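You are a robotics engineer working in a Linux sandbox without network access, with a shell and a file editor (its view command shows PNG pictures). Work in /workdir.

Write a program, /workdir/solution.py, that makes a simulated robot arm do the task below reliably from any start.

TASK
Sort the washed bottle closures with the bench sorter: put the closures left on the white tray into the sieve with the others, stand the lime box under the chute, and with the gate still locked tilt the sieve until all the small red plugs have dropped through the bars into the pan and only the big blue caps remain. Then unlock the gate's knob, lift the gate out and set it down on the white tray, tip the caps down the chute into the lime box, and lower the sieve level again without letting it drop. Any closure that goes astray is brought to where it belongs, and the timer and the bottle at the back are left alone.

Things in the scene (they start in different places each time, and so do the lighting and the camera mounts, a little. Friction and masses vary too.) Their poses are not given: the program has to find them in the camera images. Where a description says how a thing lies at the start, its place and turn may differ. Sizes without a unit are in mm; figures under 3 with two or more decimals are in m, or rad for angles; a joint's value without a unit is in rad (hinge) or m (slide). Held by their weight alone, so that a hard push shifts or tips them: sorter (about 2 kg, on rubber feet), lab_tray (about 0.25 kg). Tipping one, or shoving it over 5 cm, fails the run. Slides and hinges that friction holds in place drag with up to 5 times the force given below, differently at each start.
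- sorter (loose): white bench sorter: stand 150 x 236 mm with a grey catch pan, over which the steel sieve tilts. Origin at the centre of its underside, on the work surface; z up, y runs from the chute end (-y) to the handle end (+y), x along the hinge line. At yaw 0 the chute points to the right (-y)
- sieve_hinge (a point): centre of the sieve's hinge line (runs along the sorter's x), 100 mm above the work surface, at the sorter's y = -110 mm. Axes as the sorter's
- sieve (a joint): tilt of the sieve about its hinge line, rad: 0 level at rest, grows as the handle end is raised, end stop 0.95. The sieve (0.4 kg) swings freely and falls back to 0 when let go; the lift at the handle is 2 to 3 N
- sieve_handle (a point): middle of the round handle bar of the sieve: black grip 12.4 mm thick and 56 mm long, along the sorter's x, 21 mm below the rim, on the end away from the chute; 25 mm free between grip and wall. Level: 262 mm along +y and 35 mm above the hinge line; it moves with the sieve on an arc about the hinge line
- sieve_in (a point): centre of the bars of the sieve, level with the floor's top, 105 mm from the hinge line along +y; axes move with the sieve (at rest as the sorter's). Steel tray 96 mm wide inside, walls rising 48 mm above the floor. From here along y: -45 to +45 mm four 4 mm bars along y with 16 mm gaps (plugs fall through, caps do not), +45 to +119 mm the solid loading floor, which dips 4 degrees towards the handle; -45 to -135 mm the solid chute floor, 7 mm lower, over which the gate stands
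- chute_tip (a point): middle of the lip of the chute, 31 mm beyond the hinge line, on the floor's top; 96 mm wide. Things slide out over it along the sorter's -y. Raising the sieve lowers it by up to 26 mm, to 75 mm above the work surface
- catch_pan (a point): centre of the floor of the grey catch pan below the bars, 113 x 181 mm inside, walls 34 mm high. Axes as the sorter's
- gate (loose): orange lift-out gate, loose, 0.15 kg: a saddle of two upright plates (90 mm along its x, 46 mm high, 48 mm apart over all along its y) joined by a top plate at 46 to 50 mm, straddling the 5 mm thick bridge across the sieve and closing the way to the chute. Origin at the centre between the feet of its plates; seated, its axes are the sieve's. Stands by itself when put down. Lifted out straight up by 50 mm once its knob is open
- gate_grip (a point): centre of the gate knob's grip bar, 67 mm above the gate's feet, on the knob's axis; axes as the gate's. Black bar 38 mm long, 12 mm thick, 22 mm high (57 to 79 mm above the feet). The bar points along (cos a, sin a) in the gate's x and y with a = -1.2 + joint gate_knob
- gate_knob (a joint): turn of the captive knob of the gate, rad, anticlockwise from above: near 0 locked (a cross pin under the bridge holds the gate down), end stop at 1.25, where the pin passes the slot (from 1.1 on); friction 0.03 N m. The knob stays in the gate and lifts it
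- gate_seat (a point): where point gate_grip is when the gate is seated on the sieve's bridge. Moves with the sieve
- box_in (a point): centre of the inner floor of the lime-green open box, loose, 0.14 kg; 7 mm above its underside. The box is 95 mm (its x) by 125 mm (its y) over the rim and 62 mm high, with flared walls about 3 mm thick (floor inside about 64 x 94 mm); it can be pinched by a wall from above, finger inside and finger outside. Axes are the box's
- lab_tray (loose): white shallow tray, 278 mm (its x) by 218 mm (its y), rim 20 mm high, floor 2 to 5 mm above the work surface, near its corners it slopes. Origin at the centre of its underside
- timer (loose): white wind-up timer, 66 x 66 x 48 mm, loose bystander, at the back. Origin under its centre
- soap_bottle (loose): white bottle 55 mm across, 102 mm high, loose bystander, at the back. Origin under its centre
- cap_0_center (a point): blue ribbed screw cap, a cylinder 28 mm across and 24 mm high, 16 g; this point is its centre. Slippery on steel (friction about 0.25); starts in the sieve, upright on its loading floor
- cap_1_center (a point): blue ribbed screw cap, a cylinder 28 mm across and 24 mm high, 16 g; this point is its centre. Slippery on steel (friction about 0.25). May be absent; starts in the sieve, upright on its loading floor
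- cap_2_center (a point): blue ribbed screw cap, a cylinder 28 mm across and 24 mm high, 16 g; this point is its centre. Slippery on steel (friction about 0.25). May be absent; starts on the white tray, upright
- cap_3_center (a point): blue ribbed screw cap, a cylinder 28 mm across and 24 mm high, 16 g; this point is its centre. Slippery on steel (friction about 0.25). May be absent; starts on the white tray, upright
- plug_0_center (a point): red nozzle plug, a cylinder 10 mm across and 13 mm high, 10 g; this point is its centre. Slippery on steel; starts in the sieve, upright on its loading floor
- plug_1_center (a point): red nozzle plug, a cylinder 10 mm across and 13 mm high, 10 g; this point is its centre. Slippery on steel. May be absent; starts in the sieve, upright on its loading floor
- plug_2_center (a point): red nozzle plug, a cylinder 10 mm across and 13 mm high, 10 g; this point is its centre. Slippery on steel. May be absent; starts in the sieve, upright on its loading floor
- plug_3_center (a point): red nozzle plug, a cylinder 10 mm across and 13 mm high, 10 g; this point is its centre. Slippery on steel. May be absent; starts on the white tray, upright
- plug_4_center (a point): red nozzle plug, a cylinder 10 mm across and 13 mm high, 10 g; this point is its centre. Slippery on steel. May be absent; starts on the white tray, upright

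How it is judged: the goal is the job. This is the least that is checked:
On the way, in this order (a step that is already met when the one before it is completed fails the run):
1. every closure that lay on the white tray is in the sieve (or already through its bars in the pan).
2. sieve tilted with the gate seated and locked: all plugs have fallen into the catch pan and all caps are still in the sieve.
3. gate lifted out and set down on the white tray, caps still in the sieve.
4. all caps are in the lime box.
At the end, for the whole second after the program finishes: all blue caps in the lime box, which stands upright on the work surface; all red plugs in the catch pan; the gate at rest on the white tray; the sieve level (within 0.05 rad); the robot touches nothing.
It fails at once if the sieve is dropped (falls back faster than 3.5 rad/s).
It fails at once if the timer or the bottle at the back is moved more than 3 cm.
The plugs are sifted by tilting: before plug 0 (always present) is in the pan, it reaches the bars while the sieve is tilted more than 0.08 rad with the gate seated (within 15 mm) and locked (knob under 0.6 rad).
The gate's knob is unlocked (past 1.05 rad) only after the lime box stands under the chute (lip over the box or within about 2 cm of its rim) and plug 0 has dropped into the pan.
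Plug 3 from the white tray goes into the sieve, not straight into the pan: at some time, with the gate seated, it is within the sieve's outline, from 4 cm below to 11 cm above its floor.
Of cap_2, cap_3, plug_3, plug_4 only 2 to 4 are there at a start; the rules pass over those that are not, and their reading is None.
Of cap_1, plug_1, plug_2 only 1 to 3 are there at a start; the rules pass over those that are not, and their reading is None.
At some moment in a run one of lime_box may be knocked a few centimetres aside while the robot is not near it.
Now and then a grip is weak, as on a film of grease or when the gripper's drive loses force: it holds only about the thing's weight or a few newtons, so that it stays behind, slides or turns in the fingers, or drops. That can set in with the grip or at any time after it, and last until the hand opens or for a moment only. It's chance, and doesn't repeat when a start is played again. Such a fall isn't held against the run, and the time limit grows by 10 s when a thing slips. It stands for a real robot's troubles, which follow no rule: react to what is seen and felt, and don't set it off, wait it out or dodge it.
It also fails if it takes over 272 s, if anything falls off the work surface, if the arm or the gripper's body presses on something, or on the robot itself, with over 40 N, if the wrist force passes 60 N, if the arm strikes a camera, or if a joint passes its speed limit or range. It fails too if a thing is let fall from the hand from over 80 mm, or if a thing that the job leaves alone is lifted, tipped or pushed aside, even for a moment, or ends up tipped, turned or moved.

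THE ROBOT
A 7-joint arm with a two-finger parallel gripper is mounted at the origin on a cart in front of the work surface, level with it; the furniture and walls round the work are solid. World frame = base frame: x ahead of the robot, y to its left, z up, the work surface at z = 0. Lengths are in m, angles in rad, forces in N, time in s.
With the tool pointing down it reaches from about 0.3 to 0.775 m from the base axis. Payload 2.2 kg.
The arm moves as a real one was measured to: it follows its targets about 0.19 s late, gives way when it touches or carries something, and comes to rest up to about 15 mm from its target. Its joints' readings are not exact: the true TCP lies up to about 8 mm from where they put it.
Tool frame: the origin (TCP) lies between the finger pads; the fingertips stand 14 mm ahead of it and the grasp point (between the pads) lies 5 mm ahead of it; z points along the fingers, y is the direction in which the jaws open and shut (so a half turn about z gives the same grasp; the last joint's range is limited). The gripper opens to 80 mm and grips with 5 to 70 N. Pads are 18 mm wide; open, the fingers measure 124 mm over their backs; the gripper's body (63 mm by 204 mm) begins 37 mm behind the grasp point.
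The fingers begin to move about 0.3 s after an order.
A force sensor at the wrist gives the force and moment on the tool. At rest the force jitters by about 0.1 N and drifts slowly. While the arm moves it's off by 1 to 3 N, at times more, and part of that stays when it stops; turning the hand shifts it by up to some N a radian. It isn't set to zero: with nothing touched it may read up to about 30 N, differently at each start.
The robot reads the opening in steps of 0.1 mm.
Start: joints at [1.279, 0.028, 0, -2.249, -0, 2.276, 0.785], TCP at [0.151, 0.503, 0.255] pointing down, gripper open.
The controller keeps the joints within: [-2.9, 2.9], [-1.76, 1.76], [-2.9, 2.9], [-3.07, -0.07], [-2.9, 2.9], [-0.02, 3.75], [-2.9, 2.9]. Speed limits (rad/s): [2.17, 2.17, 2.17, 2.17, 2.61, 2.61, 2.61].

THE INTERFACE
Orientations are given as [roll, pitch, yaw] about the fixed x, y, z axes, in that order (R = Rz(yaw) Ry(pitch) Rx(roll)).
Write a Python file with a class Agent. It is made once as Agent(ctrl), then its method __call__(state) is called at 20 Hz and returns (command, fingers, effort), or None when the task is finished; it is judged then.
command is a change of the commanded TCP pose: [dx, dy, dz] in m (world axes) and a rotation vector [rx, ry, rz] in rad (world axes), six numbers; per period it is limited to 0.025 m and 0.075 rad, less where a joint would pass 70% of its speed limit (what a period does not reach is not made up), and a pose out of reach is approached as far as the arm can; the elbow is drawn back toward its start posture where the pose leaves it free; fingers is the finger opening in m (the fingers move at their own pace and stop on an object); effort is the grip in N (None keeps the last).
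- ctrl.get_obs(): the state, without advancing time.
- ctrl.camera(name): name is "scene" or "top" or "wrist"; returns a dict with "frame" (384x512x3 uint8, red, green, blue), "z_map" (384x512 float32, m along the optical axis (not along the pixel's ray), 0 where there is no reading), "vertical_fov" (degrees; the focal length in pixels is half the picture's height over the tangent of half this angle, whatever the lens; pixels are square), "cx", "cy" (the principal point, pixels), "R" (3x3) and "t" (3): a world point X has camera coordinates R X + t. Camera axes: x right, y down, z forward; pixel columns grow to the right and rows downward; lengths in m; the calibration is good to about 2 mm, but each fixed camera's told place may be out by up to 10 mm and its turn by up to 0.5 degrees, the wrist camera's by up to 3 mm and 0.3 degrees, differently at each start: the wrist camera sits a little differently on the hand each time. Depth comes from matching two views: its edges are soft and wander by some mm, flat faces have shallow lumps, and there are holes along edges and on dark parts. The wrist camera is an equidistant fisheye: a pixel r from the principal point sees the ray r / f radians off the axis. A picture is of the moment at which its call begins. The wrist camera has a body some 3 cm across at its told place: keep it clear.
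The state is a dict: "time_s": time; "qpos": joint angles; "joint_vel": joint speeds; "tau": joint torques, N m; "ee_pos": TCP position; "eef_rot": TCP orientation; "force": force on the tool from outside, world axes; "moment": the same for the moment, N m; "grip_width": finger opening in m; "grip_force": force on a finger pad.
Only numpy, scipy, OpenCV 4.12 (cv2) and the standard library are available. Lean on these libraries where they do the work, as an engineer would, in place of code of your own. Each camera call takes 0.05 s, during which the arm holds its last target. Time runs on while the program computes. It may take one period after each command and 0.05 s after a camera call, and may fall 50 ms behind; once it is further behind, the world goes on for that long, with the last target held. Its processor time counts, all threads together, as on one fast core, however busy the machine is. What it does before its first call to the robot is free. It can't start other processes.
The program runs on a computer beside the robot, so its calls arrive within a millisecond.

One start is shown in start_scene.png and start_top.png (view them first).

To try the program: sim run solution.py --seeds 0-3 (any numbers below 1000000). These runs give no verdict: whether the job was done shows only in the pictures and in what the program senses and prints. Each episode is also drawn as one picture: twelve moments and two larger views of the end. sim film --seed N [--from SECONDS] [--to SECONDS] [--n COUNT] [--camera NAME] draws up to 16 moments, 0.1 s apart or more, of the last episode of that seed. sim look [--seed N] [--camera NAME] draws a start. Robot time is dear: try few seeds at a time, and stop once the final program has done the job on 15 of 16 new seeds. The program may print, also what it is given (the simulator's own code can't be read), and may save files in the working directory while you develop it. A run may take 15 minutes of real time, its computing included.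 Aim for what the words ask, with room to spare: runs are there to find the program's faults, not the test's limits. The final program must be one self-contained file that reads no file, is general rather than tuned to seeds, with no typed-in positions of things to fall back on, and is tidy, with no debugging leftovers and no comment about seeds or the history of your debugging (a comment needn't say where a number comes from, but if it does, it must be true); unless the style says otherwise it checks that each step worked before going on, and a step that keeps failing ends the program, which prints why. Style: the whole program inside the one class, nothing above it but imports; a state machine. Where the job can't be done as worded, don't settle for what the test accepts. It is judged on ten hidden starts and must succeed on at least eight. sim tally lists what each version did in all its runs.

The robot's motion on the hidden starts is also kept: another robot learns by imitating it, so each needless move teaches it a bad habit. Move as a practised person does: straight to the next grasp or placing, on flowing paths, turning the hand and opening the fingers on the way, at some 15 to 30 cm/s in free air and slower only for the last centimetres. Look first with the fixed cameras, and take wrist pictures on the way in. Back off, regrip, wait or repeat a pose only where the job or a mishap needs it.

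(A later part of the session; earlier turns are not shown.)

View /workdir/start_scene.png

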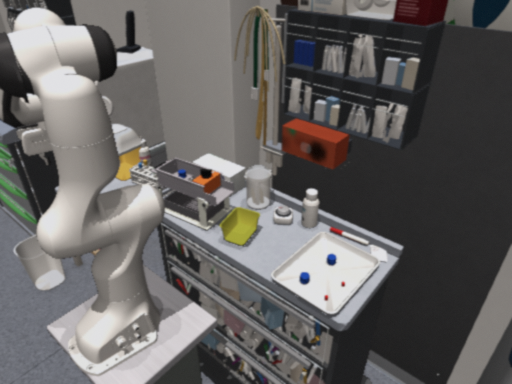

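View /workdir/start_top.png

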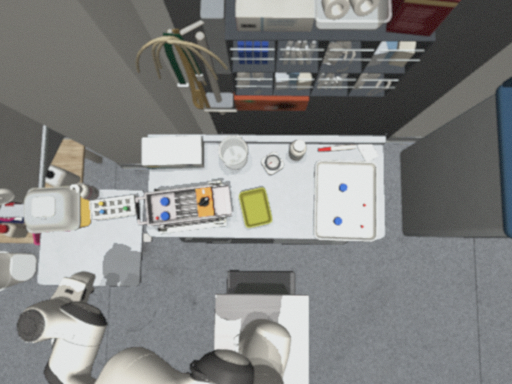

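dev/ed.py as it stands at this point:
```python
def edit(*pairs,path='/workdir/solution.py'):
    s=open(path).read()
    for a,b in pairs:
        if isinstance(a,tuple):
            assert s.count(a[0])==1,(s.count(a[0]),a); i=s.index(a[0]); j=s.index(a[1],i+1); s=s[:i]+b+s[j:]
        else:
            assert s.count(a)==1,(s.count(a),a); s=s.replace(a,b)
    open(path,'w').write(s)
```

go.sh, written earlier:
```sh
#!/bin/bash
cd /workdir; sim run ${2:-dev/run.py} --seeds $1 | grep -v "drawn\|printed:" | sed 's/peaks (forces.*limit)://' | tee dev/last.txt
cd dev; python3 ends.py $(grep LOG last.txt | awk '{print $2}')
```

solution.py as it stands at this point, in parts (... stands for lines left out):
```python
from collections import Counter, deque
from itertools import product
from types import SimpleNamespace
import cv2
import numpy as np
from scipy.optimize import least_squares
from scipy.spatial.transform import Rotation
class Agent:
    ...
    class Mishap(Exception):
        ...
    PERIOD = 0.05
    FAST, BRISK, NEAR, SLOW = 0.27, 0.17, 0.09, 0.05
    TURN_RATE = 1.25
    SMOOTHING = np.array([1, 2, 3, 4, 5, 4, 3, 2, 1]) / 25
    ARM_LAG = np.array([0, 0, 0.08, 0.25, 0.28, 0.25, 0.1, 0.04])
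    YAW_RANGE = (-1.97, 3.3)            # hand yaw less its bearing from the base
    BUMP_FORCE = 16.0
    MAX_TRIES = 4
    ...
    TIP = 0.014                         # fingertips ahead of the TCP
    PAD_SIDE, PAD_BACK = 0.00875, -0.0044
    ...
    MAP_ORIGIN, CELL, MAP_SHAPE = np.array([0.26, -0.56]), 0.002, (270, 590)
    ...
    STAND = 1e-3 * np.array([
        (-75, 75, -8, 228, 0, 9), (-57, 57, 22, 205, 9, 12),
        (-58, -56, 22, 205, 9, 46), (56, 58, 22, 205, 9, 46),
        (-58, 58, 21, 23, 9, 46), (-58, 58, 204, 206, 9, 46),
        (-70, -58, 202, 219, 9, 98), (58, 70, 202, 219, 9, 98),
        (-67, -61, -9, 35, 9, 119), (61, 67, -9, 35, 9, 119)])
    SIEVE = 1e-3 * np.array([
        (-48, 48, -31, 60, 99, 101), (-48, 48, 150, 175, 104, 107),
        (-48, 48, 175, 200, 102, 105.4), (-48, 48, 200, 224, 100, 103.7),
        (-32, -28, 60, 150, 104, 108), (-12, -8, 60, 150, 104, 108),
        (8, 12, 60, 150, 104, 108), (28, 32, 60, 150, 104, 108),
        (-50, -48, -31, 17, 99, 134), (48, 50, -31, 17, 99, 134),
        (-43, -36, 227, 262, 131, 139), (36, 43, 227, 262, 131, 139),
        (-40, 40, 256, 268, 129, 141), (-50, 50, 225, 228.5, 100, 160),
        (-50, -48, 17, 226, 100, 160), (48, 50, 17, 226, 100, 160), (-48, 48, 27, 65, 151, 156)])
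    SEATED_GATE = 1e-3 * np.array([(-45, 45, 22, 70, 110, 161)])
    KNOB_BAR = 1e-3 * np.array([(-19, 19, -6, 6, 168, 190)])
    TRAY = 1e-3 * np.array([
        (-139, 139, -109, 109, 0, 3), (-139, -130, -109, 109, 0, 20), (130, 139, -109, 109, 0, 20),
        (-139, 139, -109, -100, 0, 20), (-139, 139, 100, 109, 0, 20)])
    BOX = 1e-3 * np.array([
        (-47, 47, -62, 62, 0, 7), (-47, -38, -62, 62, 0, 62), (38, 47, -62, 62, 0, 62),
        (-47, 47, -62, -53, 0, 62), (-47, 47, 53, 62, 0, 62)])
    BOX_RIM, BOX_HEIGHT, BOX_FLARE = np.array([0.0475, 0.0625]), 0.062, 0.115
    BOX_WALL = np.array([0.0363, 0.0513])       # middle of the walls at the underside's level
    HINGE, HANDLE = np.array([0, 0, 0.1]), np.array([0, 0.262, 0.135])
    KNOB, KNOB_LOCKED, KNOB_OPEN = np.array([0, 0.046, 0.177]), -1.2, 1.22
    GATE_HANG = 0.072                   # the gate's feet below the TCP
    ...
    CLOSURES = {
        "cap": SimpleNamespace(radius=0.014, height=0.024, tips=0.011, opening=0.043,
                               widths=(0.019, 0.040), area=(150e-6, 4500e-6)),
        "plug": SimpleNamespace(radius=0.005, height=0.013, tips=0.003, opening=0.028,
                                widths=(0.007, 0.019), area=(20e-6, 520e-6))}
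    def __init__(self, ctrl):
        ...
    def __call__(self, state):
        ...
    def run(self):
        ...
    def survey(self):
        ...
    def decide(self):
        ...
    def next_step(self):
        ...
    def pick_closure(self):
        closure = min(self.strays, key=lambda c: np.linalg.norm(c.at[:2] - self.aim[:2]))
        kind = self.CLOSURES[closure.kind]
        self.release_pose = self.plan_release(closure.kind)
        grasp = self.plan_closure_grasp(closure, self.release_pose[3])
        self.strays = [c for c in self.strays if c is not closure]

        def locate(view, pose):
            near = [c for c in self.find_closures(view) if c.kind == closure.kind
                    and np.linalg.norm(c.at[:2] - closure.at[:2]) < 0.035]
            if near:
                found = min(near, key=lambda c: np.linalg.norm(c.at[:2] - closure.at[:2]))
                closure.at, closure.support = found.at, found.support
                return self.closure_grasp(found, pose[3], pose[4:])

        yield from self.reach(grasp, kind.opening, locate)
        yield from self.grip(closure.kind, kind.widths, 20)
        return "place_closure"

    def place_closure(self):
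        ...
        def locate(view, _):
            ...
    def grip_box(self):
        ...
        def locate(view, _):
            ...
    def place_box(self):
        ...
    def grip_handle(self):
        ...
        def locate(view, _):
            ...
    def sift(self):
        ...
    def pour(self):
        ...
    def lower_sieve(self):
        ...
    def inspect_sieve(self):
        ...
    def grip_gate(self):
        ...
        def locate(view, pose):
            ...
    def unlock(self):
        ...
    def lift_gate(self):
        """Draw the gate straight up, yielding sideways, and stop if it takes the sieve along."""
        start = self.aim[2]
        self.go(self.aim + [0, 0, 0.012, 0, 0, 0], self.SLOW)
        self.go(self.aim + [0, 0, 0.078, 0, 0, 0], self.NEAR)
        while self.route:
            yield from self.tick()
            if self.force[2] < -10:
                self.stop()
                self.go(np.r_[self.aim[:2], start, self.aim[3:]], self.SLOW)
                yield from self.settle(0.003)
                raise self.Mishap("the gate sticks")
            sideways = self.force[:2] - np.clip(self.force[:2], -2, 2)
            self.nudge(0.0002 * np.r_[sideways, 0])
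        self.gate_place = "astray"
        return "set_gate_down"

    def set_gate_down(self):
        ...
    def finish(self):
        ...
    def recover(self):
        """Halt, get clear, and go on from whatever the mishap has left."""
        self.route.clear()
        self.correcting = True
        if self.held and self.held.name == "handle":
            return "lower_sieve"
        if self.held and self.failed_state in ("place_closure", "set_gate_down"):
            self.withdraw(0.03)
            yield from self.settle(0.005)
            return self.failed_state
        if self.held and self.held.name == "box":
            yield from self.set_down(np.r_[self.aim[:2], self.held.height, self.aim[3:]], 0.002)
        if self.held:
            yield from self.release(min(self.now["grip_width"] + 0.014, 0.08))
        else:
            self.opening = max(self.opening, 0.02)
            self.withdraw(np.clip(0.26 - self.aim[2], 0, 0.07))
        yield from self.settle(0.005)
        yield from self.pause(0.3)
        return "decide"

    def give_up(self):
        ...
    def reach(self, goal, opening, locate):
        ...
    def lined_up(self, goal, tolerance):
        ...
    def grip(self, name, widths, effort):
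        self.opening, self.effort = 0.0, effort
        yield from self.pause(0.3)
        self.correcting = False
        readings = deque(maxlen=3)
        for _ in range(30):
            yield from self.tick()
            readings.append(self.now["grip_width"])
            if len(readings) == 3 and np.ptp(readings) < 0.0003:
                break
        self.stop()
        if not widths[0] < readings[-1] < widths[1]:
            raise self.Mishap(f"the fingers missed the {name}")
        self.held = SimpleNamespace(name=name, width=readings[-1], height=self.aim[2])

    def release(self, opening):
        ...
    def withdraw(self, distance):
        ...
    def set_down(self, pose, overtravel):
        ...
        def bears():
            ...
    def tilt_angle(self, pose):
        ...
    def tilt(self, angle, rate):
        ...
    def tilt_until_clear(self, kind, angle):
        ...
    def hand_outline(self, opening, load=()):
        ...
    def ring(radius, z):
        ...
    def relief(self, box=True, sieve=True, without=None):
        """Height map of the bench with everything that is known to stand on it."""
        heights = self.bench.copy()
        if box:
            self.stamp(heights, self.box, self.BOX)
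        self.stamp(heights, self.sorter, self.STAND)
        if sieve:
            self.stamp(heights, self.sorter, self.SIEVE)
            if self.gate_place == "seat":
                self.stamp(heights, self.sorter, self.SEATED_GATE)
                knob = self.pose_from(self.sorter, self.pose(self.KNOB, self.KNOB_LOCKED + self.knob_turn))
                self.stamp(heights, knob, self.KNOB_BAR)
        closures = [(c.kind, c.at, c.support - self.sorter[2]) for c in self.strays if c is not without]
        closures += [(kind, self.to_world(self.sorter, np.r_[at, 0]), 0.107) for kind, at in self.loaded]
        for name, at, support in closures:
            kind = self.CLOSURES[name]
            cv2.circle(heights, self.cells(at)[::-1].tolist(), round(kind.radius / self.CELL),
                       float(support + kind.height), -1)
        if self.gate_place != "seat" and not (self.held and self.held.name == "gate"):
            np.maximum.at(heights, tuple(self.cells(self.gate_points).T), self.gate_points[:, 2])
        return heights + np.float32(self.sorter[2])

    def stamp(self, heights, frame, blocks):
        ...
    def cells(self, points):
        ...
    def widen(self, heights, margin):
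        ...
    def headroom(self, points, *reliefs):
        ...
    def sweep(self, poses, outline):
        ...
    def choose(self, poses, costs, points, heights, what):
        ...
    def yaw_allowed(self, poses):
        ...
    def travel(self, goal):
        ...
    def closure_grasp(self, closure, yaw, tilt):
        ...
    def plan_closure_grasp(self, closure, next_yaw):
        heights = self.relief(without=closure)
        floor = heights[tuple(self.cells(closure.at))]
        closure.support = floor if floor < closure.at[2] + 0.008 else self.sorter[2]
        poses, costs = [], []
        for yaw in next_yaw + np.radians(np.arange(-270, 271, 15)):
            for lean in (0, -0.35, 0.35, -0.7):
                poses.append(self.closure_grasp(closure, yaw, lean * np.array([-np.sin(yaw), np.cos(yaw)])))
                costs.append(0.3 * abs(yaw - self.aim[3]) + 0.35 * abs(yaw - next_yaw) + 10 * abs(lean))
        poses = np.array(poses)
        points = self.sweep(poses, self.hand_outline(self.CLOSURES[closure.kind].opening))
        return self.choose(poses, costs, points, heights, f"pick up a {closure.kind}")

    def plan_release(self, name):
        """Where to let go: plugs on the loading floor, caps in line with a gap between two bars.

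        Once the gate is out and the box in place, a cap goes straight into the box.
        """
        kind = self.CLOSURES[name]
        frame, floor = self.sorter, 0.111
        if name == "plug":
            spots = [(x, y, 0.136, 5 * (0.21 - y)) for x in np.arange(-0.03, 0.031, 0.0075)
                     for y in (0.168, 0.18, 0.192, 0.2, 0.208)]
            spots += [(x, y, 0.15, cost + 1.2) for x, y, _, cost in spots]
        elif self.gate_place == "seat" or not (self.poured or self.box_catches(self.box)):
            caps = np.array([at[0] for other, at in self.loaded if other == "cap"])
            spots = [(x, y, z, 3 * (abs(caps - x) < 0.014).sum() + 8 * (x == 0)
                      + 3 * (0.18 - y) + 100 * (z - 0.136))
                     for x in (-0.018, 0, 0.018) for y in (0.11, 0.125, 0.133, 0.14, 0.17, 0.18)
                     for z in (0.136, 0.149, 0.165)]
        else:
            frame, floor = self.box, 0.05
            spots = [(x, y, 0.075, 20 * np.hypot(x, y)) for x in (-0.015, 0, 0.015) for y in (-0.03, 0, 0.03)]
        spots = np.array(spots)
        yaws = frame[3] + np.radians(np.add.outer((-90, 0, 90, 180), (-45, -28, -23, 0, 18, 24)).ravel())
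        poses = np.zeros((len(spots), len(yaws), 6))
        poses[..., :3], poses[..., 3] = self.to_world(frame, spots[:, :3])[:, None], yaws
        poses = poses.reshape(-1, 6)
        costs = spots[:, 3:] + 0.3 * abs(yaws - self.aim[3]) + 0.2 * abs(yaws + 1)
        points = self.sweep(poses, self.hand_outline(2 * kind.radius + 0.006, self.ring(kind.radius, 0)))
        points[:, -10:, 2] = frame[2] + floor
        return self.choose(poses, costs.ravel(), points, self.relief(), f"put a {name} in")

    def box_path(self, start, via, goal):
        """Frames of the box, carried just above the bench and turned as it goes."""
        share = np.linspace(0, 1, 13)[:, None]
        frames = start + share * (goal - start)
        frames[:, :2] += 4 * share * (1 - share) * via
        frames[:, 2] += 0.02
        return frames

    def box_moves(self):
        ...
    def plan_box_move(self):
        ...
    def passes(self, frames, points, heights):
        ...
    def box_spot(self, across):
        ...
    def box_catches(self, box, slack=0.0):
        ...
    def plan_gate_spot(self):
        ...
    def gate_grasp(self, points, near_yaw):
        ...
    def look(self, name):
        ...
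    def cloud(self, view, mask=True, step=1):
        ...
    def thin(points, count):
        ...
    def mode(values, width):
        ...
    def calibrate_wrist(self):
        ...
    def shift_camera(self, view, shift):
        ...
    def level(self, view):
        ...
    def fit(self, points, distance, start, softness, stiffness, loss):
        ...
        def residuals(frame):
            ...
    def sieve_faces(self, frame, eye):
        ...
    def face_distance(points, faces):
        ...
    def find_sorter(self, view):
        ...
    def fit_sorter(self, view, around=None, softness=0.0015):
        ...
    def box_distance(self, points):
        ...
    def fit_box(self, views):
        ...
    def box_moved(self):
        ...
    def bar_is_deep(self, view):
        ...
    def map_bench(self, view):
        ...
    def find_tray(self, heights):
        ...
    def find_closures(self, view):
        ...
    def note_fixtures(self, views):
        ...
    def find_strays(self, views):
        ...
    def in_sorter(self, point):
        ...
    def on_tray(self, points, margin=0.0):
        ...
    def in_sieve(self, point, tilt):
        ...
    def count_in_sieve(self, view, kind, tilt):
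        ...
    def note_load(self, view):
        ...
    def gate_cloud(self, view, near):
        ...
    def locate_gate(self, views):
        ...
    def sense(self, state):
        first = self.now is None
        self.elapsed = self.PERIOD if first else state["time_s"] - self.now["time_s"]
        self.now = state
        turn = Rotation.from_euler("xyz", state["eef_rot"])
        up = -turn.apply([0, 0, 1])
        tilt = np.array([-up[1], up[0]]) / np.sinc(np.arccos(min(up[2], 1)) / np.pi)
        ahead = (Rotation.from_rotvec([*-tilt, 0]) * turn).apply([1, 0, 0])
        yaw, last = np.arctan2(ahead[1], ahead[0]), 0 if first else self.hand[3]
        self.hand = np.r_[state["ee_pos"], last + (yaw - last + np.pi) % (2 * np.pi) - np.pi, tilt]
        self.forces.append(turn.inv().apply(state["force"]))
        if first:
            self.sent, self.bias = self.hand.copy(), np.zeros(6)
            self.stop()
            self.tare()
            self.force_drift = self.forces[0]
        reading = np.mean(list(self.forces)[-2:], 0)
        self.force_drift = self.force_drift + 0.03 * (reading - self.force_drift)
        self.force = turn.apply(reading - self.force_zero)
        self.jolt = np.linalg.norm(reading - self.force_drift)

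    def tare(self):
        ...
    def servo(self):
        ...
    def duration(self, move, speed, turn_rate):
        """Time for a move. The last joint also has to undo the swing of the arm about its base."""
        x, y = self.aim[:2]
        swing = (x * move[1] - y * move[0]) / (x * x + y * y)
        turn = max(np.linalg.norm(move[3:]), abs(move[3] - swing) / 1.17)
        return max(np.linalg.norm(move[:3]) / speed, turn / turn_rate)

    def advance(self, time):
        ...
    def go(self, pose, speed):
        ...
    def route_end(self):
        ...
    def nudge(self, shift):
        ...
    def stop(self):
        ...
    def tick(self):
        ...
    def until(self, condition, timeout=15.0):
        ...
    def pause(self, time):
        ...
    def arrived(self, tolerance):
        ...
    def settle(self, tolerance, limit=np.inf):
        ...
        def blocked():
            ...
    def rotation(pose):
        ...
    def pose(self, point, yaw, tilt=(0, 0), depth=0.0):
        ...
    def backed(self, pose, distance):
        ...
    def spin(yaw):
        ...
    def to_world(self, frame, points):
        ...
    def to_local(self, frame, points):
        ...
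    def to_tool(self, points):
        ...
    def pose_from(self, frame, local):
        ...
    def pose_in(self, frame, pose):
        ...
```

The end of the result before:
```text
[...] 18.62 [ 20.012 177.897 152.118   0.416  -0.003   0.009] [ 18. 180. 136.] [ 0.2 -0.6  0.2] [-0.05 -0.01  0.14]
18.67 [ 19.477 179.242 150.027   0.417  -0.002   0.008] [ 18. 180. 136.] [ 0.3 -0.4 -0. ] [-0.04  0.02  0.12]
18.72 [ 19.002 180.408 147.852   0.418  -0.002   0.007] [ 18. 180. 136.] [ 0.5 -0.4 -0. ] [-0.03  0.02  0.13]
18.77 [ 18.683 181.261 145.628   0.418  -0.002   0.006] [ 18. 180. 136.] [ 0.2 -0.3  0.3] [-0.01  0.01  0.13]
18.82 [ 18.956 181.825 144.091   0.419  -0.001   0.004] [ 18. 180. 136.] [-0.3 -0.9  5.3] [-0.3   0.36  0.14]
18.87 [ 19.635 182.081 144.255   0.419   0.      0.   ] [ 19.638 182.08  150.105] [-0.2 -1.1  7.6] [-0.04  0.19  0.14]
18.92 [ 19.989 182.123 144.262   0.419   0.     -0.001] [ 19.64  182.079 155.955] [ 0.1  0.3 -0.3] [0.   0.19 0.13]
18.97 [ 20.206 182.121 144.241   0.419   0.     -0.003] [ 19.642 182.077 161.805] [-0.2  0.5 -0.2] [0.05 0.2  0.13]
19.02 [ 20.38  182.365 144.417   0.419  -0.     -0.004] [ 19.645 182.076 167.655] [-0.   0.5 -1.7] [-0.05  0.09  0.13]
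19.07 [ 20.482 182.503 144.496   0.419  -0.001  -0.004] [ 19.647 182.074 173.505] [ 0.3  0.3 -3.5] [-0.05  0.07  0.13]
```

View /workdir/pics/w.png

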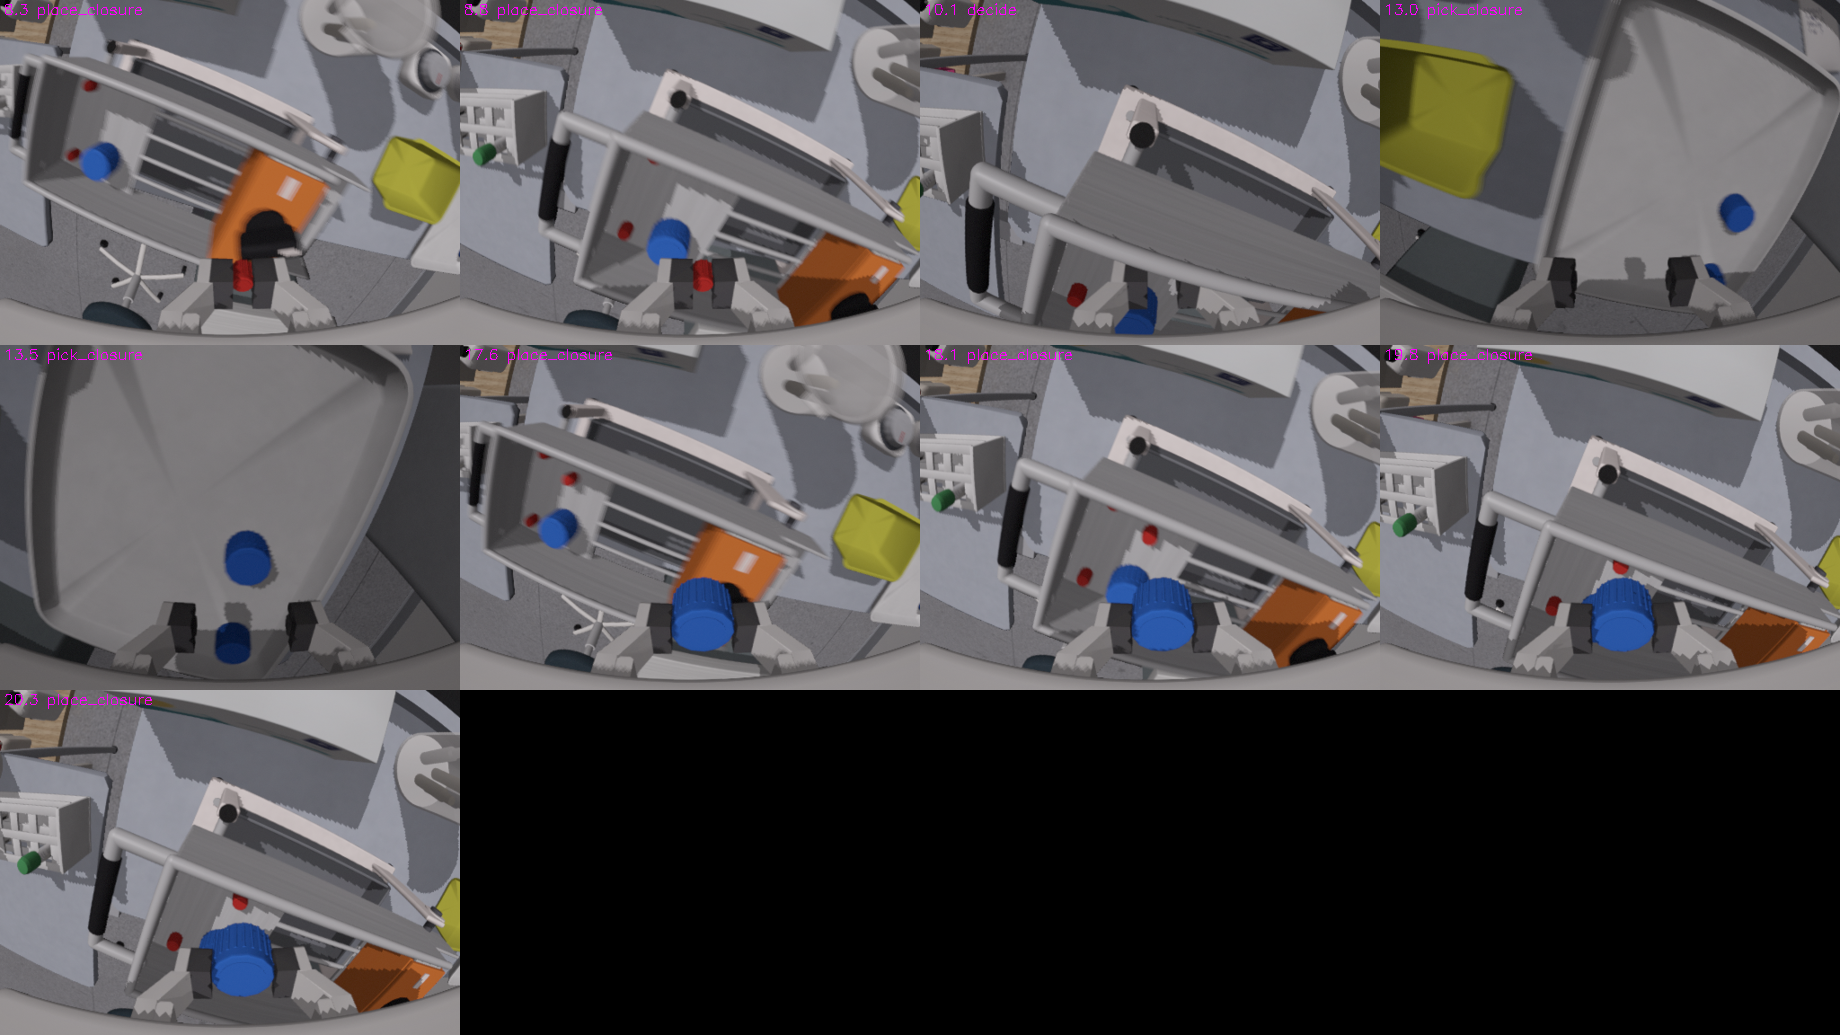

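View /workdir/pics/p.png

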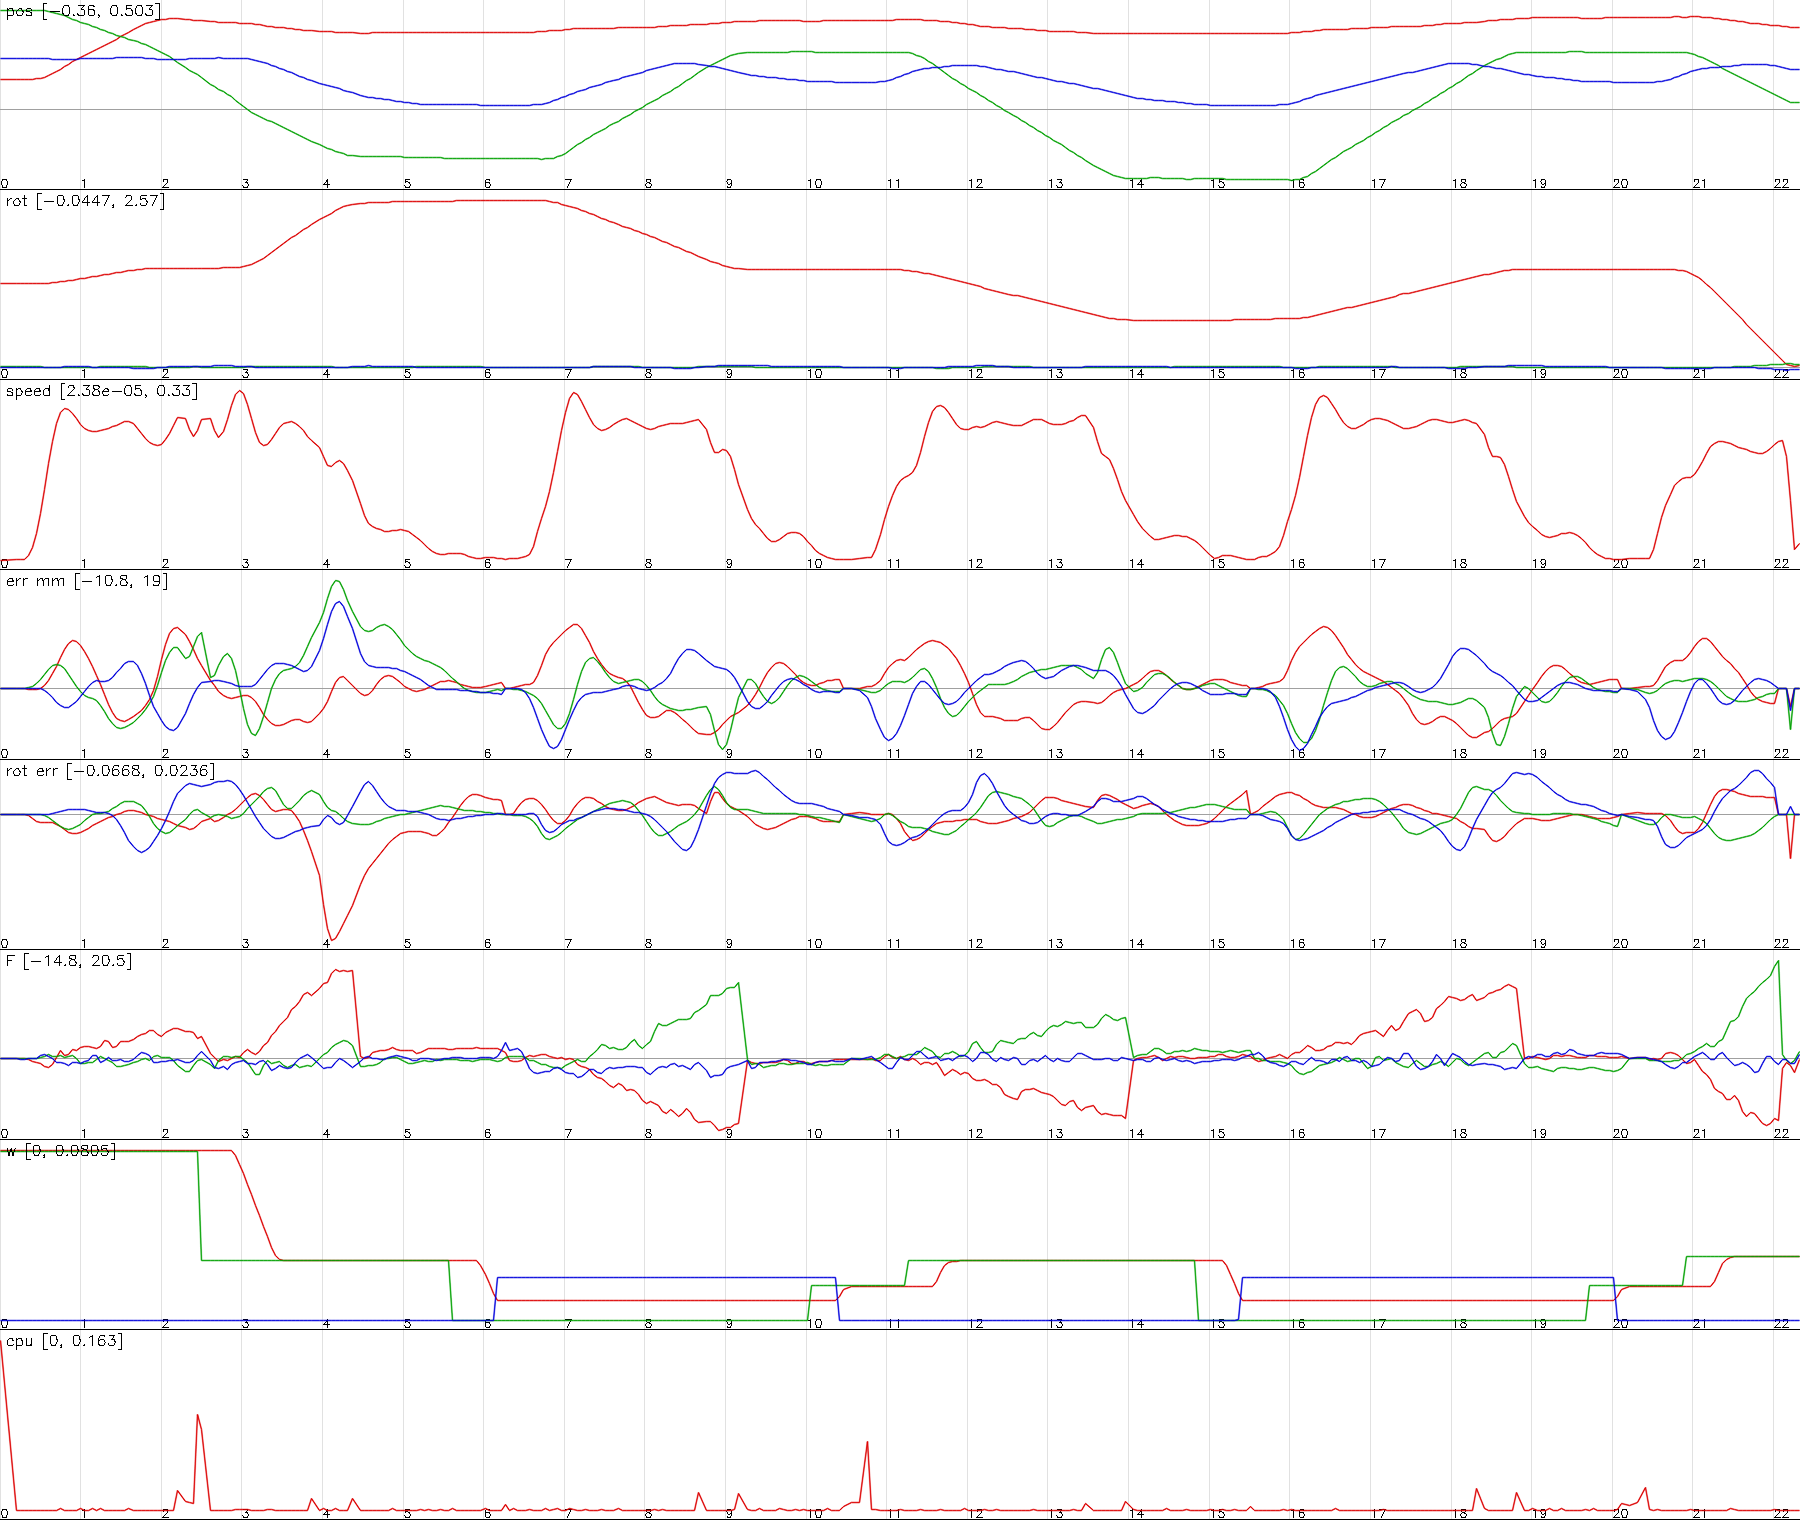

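```bash
cd /workdir/dev; python3 - <<'E'
from ed import edit
edit(
('self.forces.append(turn.inv().apply(state["force"]))','self.forces.append(np.array(state["force"]))'),
('self.force = turn.apply(reading - self.force_zero)','self.force = reading - self.force_zero'),
('self.force_drift + 0.03 *','self.force_drift + 0.04 *'),
('''            self.stop()
            raise self.Mishap("the hand met something")''','''            self.force_drift = self.forces[-1]
            self.stop()
            raise self.Mishap("the hand met something")'''),
('abs(move[3] - swing) / 1.17','abs(move[3] - swing) / 1.08'),
('key=lambda c: np.linalg.norm(c.at[:2] - self.aim[:2]))\n        kind','key=lambda c: (c.kind != "cap", np.linalg.norm(c.at[:2] - self.aim[:2])))\n        kind'),
('0.35 * abs(yaw - next_yaw) + 10 * abs(lean))','0.35 * abs(yaw - next_yaw)\n                             + 0.1 * abs(yaw) + 10 * abs(lean))'),
(('        kind = self.CLOSURES[name]\n        frame, floor','    def box_path'),'''        radius = self.CLOSURES[name].radius
        frame = self.sorter
        # A spot is the TCP's x, y, z, the height down to which the closure needs room, and a cost.
        if name == "plug":
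            spots = [(x, y, z, floor, 15 * (0.21 - y) + 60 * (z - 0.136) + 500 * (floor - 0.111))
                     for x in np.arange(-0.03, 0.031, 0.0075) for y in (0.175, 0.19, 0.2, 0.208)
                     for z, floor in ((0.136, 0.111), (0.15, 0.111), (0.15, 0.122))]
        elif self.gate_place == "seat" or not (self.poured or self.box_catches(self.box)):
            caps = np.array([at[0] for other, at in self.loaded if other == "cap"])
            spots = [(x, y, z, 0.111, 3 * (abs(caps - x) < 0.014).sum() + 8 * (x == 0)
                      + 3 * (0.18 - y) + 100 * (z - 0.136))
                     for x in (-0.018, 0, 0.018) for y in (0.095, 0.11, 0.125, 0.133, 0.14, 0.17, 0.18)
                     for z in (0.136, 0.149, 0.165)]
        else:
            frame = self.box
            spots = [(x, y, 0.075, 0.05, 20 * np.hypot(x, y))
                     for x in (-0.015, 0, 0.015) for y in (-0.03, 0, 0.03)]
        turns = np.radians(np.add.outer((-90, 0, 90), (-45, -28, -23, 0, 18, 24)).ravel())
        spots, yaws = np.repeat(spots, len(turns), axis=0), frame[3] + np.tile(turns, len(spots))
        poses = np.c_[self.to_world(frame, spots[:, :3]), yaws, np.zeros((len(yaws), 2))]
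        costs = spots[:, 4] + 0.3 * abs(yaws - self.aim[3]) + 0.4 * abs(yaws + 0.3)
        load = np.vstack([self.ring(radius, 0), self.ring(radius / 2, 0)])
        points = self.sweep(poses, self.hand_outline(2 * radius + 0.006, load))
        points[:, -len(load):, 2] = frame[2] + spots[:, 3:4]
        return self.choose(poses, costs, points, self.relief(), f"put a {name} in")

'''),
('''            self.withdraw(0.03)
            yield from self.settle(0.005)
''','''            self.withdraw(0.03)
            yield from self.settle(0.005)
            if self.failed_state == "place_closure":
                self.loaded.append((self.held.name, self.to_local(self.sorter, self.release_pose[:3])[:2]))
                self.release_pose = self.plan_release(self.held.name)
'''),
)
E
OPENBLAS_NUM_THREADS=1 python3 off.py | grep "^    [cp]\|MISH\|rel" | cut -c1-130; rm -r ../data/274*; ./go.sh 10-13
```

View /workdir/pics/e.png

```text
    cap [0.018  0.125  0.136  0.4189] [ 0.5124 -0.      0.    ]
    plug [-0.03   0.175  0.136  0.   ] [ 0.0935 -0.      0.    ]
    plug [0.03  0.175 0.136 0.   ] [ 0.0935 -0.      0.    ]
{'look': 3, 'find': 40, 'fit': 28, 'box': 12, 'map': 87, 'cl': 4, 'rel': 25, 'gr': 12, 'pb': 13, 'trav': 4}
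    cap [0.018  0.17   0.136  0.3142] [ 0.2713 -0.      0.    ]
    plug [0.0075 0.2    0.136  1.5708] [ 1.2662 -0.      0.    ]
{'look': 5, 'find': 36, 'fit': 25, 'box': 17, 'map': 82, 'cl': 4, 'rel': 23, 'gr': 11, 'pb': 11, 'trav': 4}
    cap [0.018  0.125  0.136  0.4189] [ 0.4455 -0.      0.    ]
    cap [-0.018   0.14    0.149  -0.4014] [ 0.9342 -0.      0.    ]
    plug [-0.    0.19  0.15  0.  ] [ 0.0266 -0.      0.    ]
    plug [-0.015   0.2     0.15    1.1694] [ 1.196 -0.     0.   ]
{'look': 3, 'find': 41, 'fit': 23, 'box': 17, 'map': 84, 'cl': 4, 'rel': 25, 'gr': 11, 'pb': 11, 'trav': 4}
    cap [0.018  0.133  0.149  0.4189] [ 0.6834 -0.      0.    ]
    cap [-0.018   0.14    0.149  -0.4014] [-0.1369  0.      0.    ]
    plug [-0.0075  0.19    0.15    1.0821] [ 1.0848 -0.      0.    ]
    plug [0.015  0.208  0.15   1.5708] [ 0.7881 -0.      0.    ]
{'look': 3, 'find': 36, 'fit': 23, 'box': 13, 'map': 84, 'cl': 3, 'rel': 27, 'gr': 12, 'pb': 11, 'trav': 4}
    cap [0.018  0.17   0.136  0.3142] [ 0.4317 -0.      0.    ]
    plug [0.   0.19 0.15 0.  ] [ 0.1175 -0.      0.    ]
    plug [0.015  0.2    0.15   1.5708] [ 1.4265 -0.      0.    ]
{'look': 3, 'find': 37, 'fit': 23, 'box': 16, 'map': 86, 'cl': 4, 'rel': 27, 'gr': 12, 'pb': 12, 'trav': 4}
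    cap [0.018  0.17   0.136  0.3142] [ 0.4431 -0.      0.    ]
    plug [-0.0075  0.19    0.15    0.    ] [ 0.129 -0.     0.   ]
{'look': 3, 'find': 36, 'fit': 23, 'box': 16, 'map': 80, 'cl': 3, 'rel': 23, 'gr': 11, 'pb': 11, 'trav': 4}
    cap [0.018 0.18  0.136 0.   ] [-0.0582  0.      0.    ]
    cap [0.018  0.14   0.149  0.4189] [ 0.3607 -0.      0.    ]
    plug [-0.0075  0.2     0.15    1.0821] [ 1.0239 -0.      0.    ]
{'look': 3, 'find': 36, 'fit': 21, 'box': 17, 'map': 79, 'cl': 4, 'rel': 26, 'gr': 11, 'pb': 11, 'trav': 4}
    cap [-0.018   0.14    0.149  -0.4014] [-0.0953  0.      0.    ]
    plug [-0.0075  0.2     0.15    1.5708] [ 1.3533 -0.      0.    ]
{'look': 3, 'find': 36, 'fit': 29, 'box': 18, 'map': 88, 'cl': 4, 'rel': 24, 'gr': 12, 'pb': 12, 'trav': 4}
seed 10: ran (57.45 s, 0.05 s of it while the program computed)
   {'wrist_N': 6.82, 'joint_speed': 0.68}
    LOG 27877_2099
    Done: the sieve is empty and level, the gate is on the tray, and no closure is seen astray.
    survey@0.0 pick_closure@2.5 place_closure@5.9 pick_closure@10.4 place_closure@15.2 grip_box@19.9 place_box@23.7 grip_handle@26.8 sift@30.5 lower_sieve@33.3 inspect_sieve@35.6 grip_gate@36.8 unlock@39.1 lift_gate@40.6 set_gate_down@41.6 grip_handle@45.0 pour@49.5 lower_sieve@52.1 inspect_sieve@54.4 finish@55.3
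seed 11: ran (66.65 s, 0.05 s of it while the program computed)
   {'wrist_N': 9.27, 'joint_speed': 0.48}
    LOG 27877_2094
    Done: the sieve is empty and level, the gate is on the tray, and no closure is seen astray.
    survey@0.0 pick_closure@2.5 place_closure@6.2 pick_closure@10.8 place_closure@16.0 pick_closure@20.6 place_closure@24.7 grip_box@29.1 place_box@33.0 grip_handle@36.0 sift@39.6 lower_sieve@42.5 inspect_sieve@44.8 grip_gate@46.0 unlock@48.3 lift_gate@49.7 set_gate_down@50.7 grip_handle@54.1 pour@58.7 lower_sieve@61.4 inspect_sieve@63.5 finish@64.5
seed 12: ran (54.6 s, 0.05 s of it while the program computed)
   {'wrist_N': 7.26, 'joint_speed': 0.48}
    LOG 27878_2095
    Done: the sieve is empty and level, the gate is on the tray, and no closure is seen astray.
    survey@0.0 pick_closure@2.8 place_closure@6.2 pick_closure@10.3 place_closure@14.2 grip_box@18.3 place_box@21.9 grip_handle@24.4 sift@28.1 lower_sieve@30.9 inspect_sieve@33.2 grip_gate@34.5 unlock@36.8 lift_gate@38.2 set_gate_down@39.2 grip_handle@42.4 pour@46.6 lower_sieve@49.2 inspect_sieve@51.5 finish@52.5
seed 13: ran (87.25 s)
   {'wrist_N': 6.97, 'joint_speed': 0.68}
    LOG 27878_2097
    19.8 s, pick_closure: no room for the hand to pick up a plug
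    25.9 s, place_closure: the plug slipped out of the fingers
    57.9 s, sift: the handle slipped out of the fingers
    Done: the sieve is empty and level, the gate is on the tray, and no closure is seen astray.
    survey@0.0 pick_closure@2.5 place_closure@6.2 pick_closure@10.5 place_closure@15.2 pick_closure@19.8 recover@19.8 pick_closure@21.4 place_closure@25.4 recover@25.9 pick_closure@27.6 place_closure@30.1 pick_closure@34.6 place_closure@39.2 grip_box@44.1 place_box@47.9 grip_handle@51.1 sift@55.6 recover@57.9 inspect_sieve@58.8 grip_box@59.8 place_box@62.8 grip_gate@65.5 unlock@68.5 lift_gate@70.0 set_gate_down@71.0 grip_handle@74.6 pour@79.2 lower_sieve@81.9 inspect_sieve@84.1 finish@85.0
4 run
```

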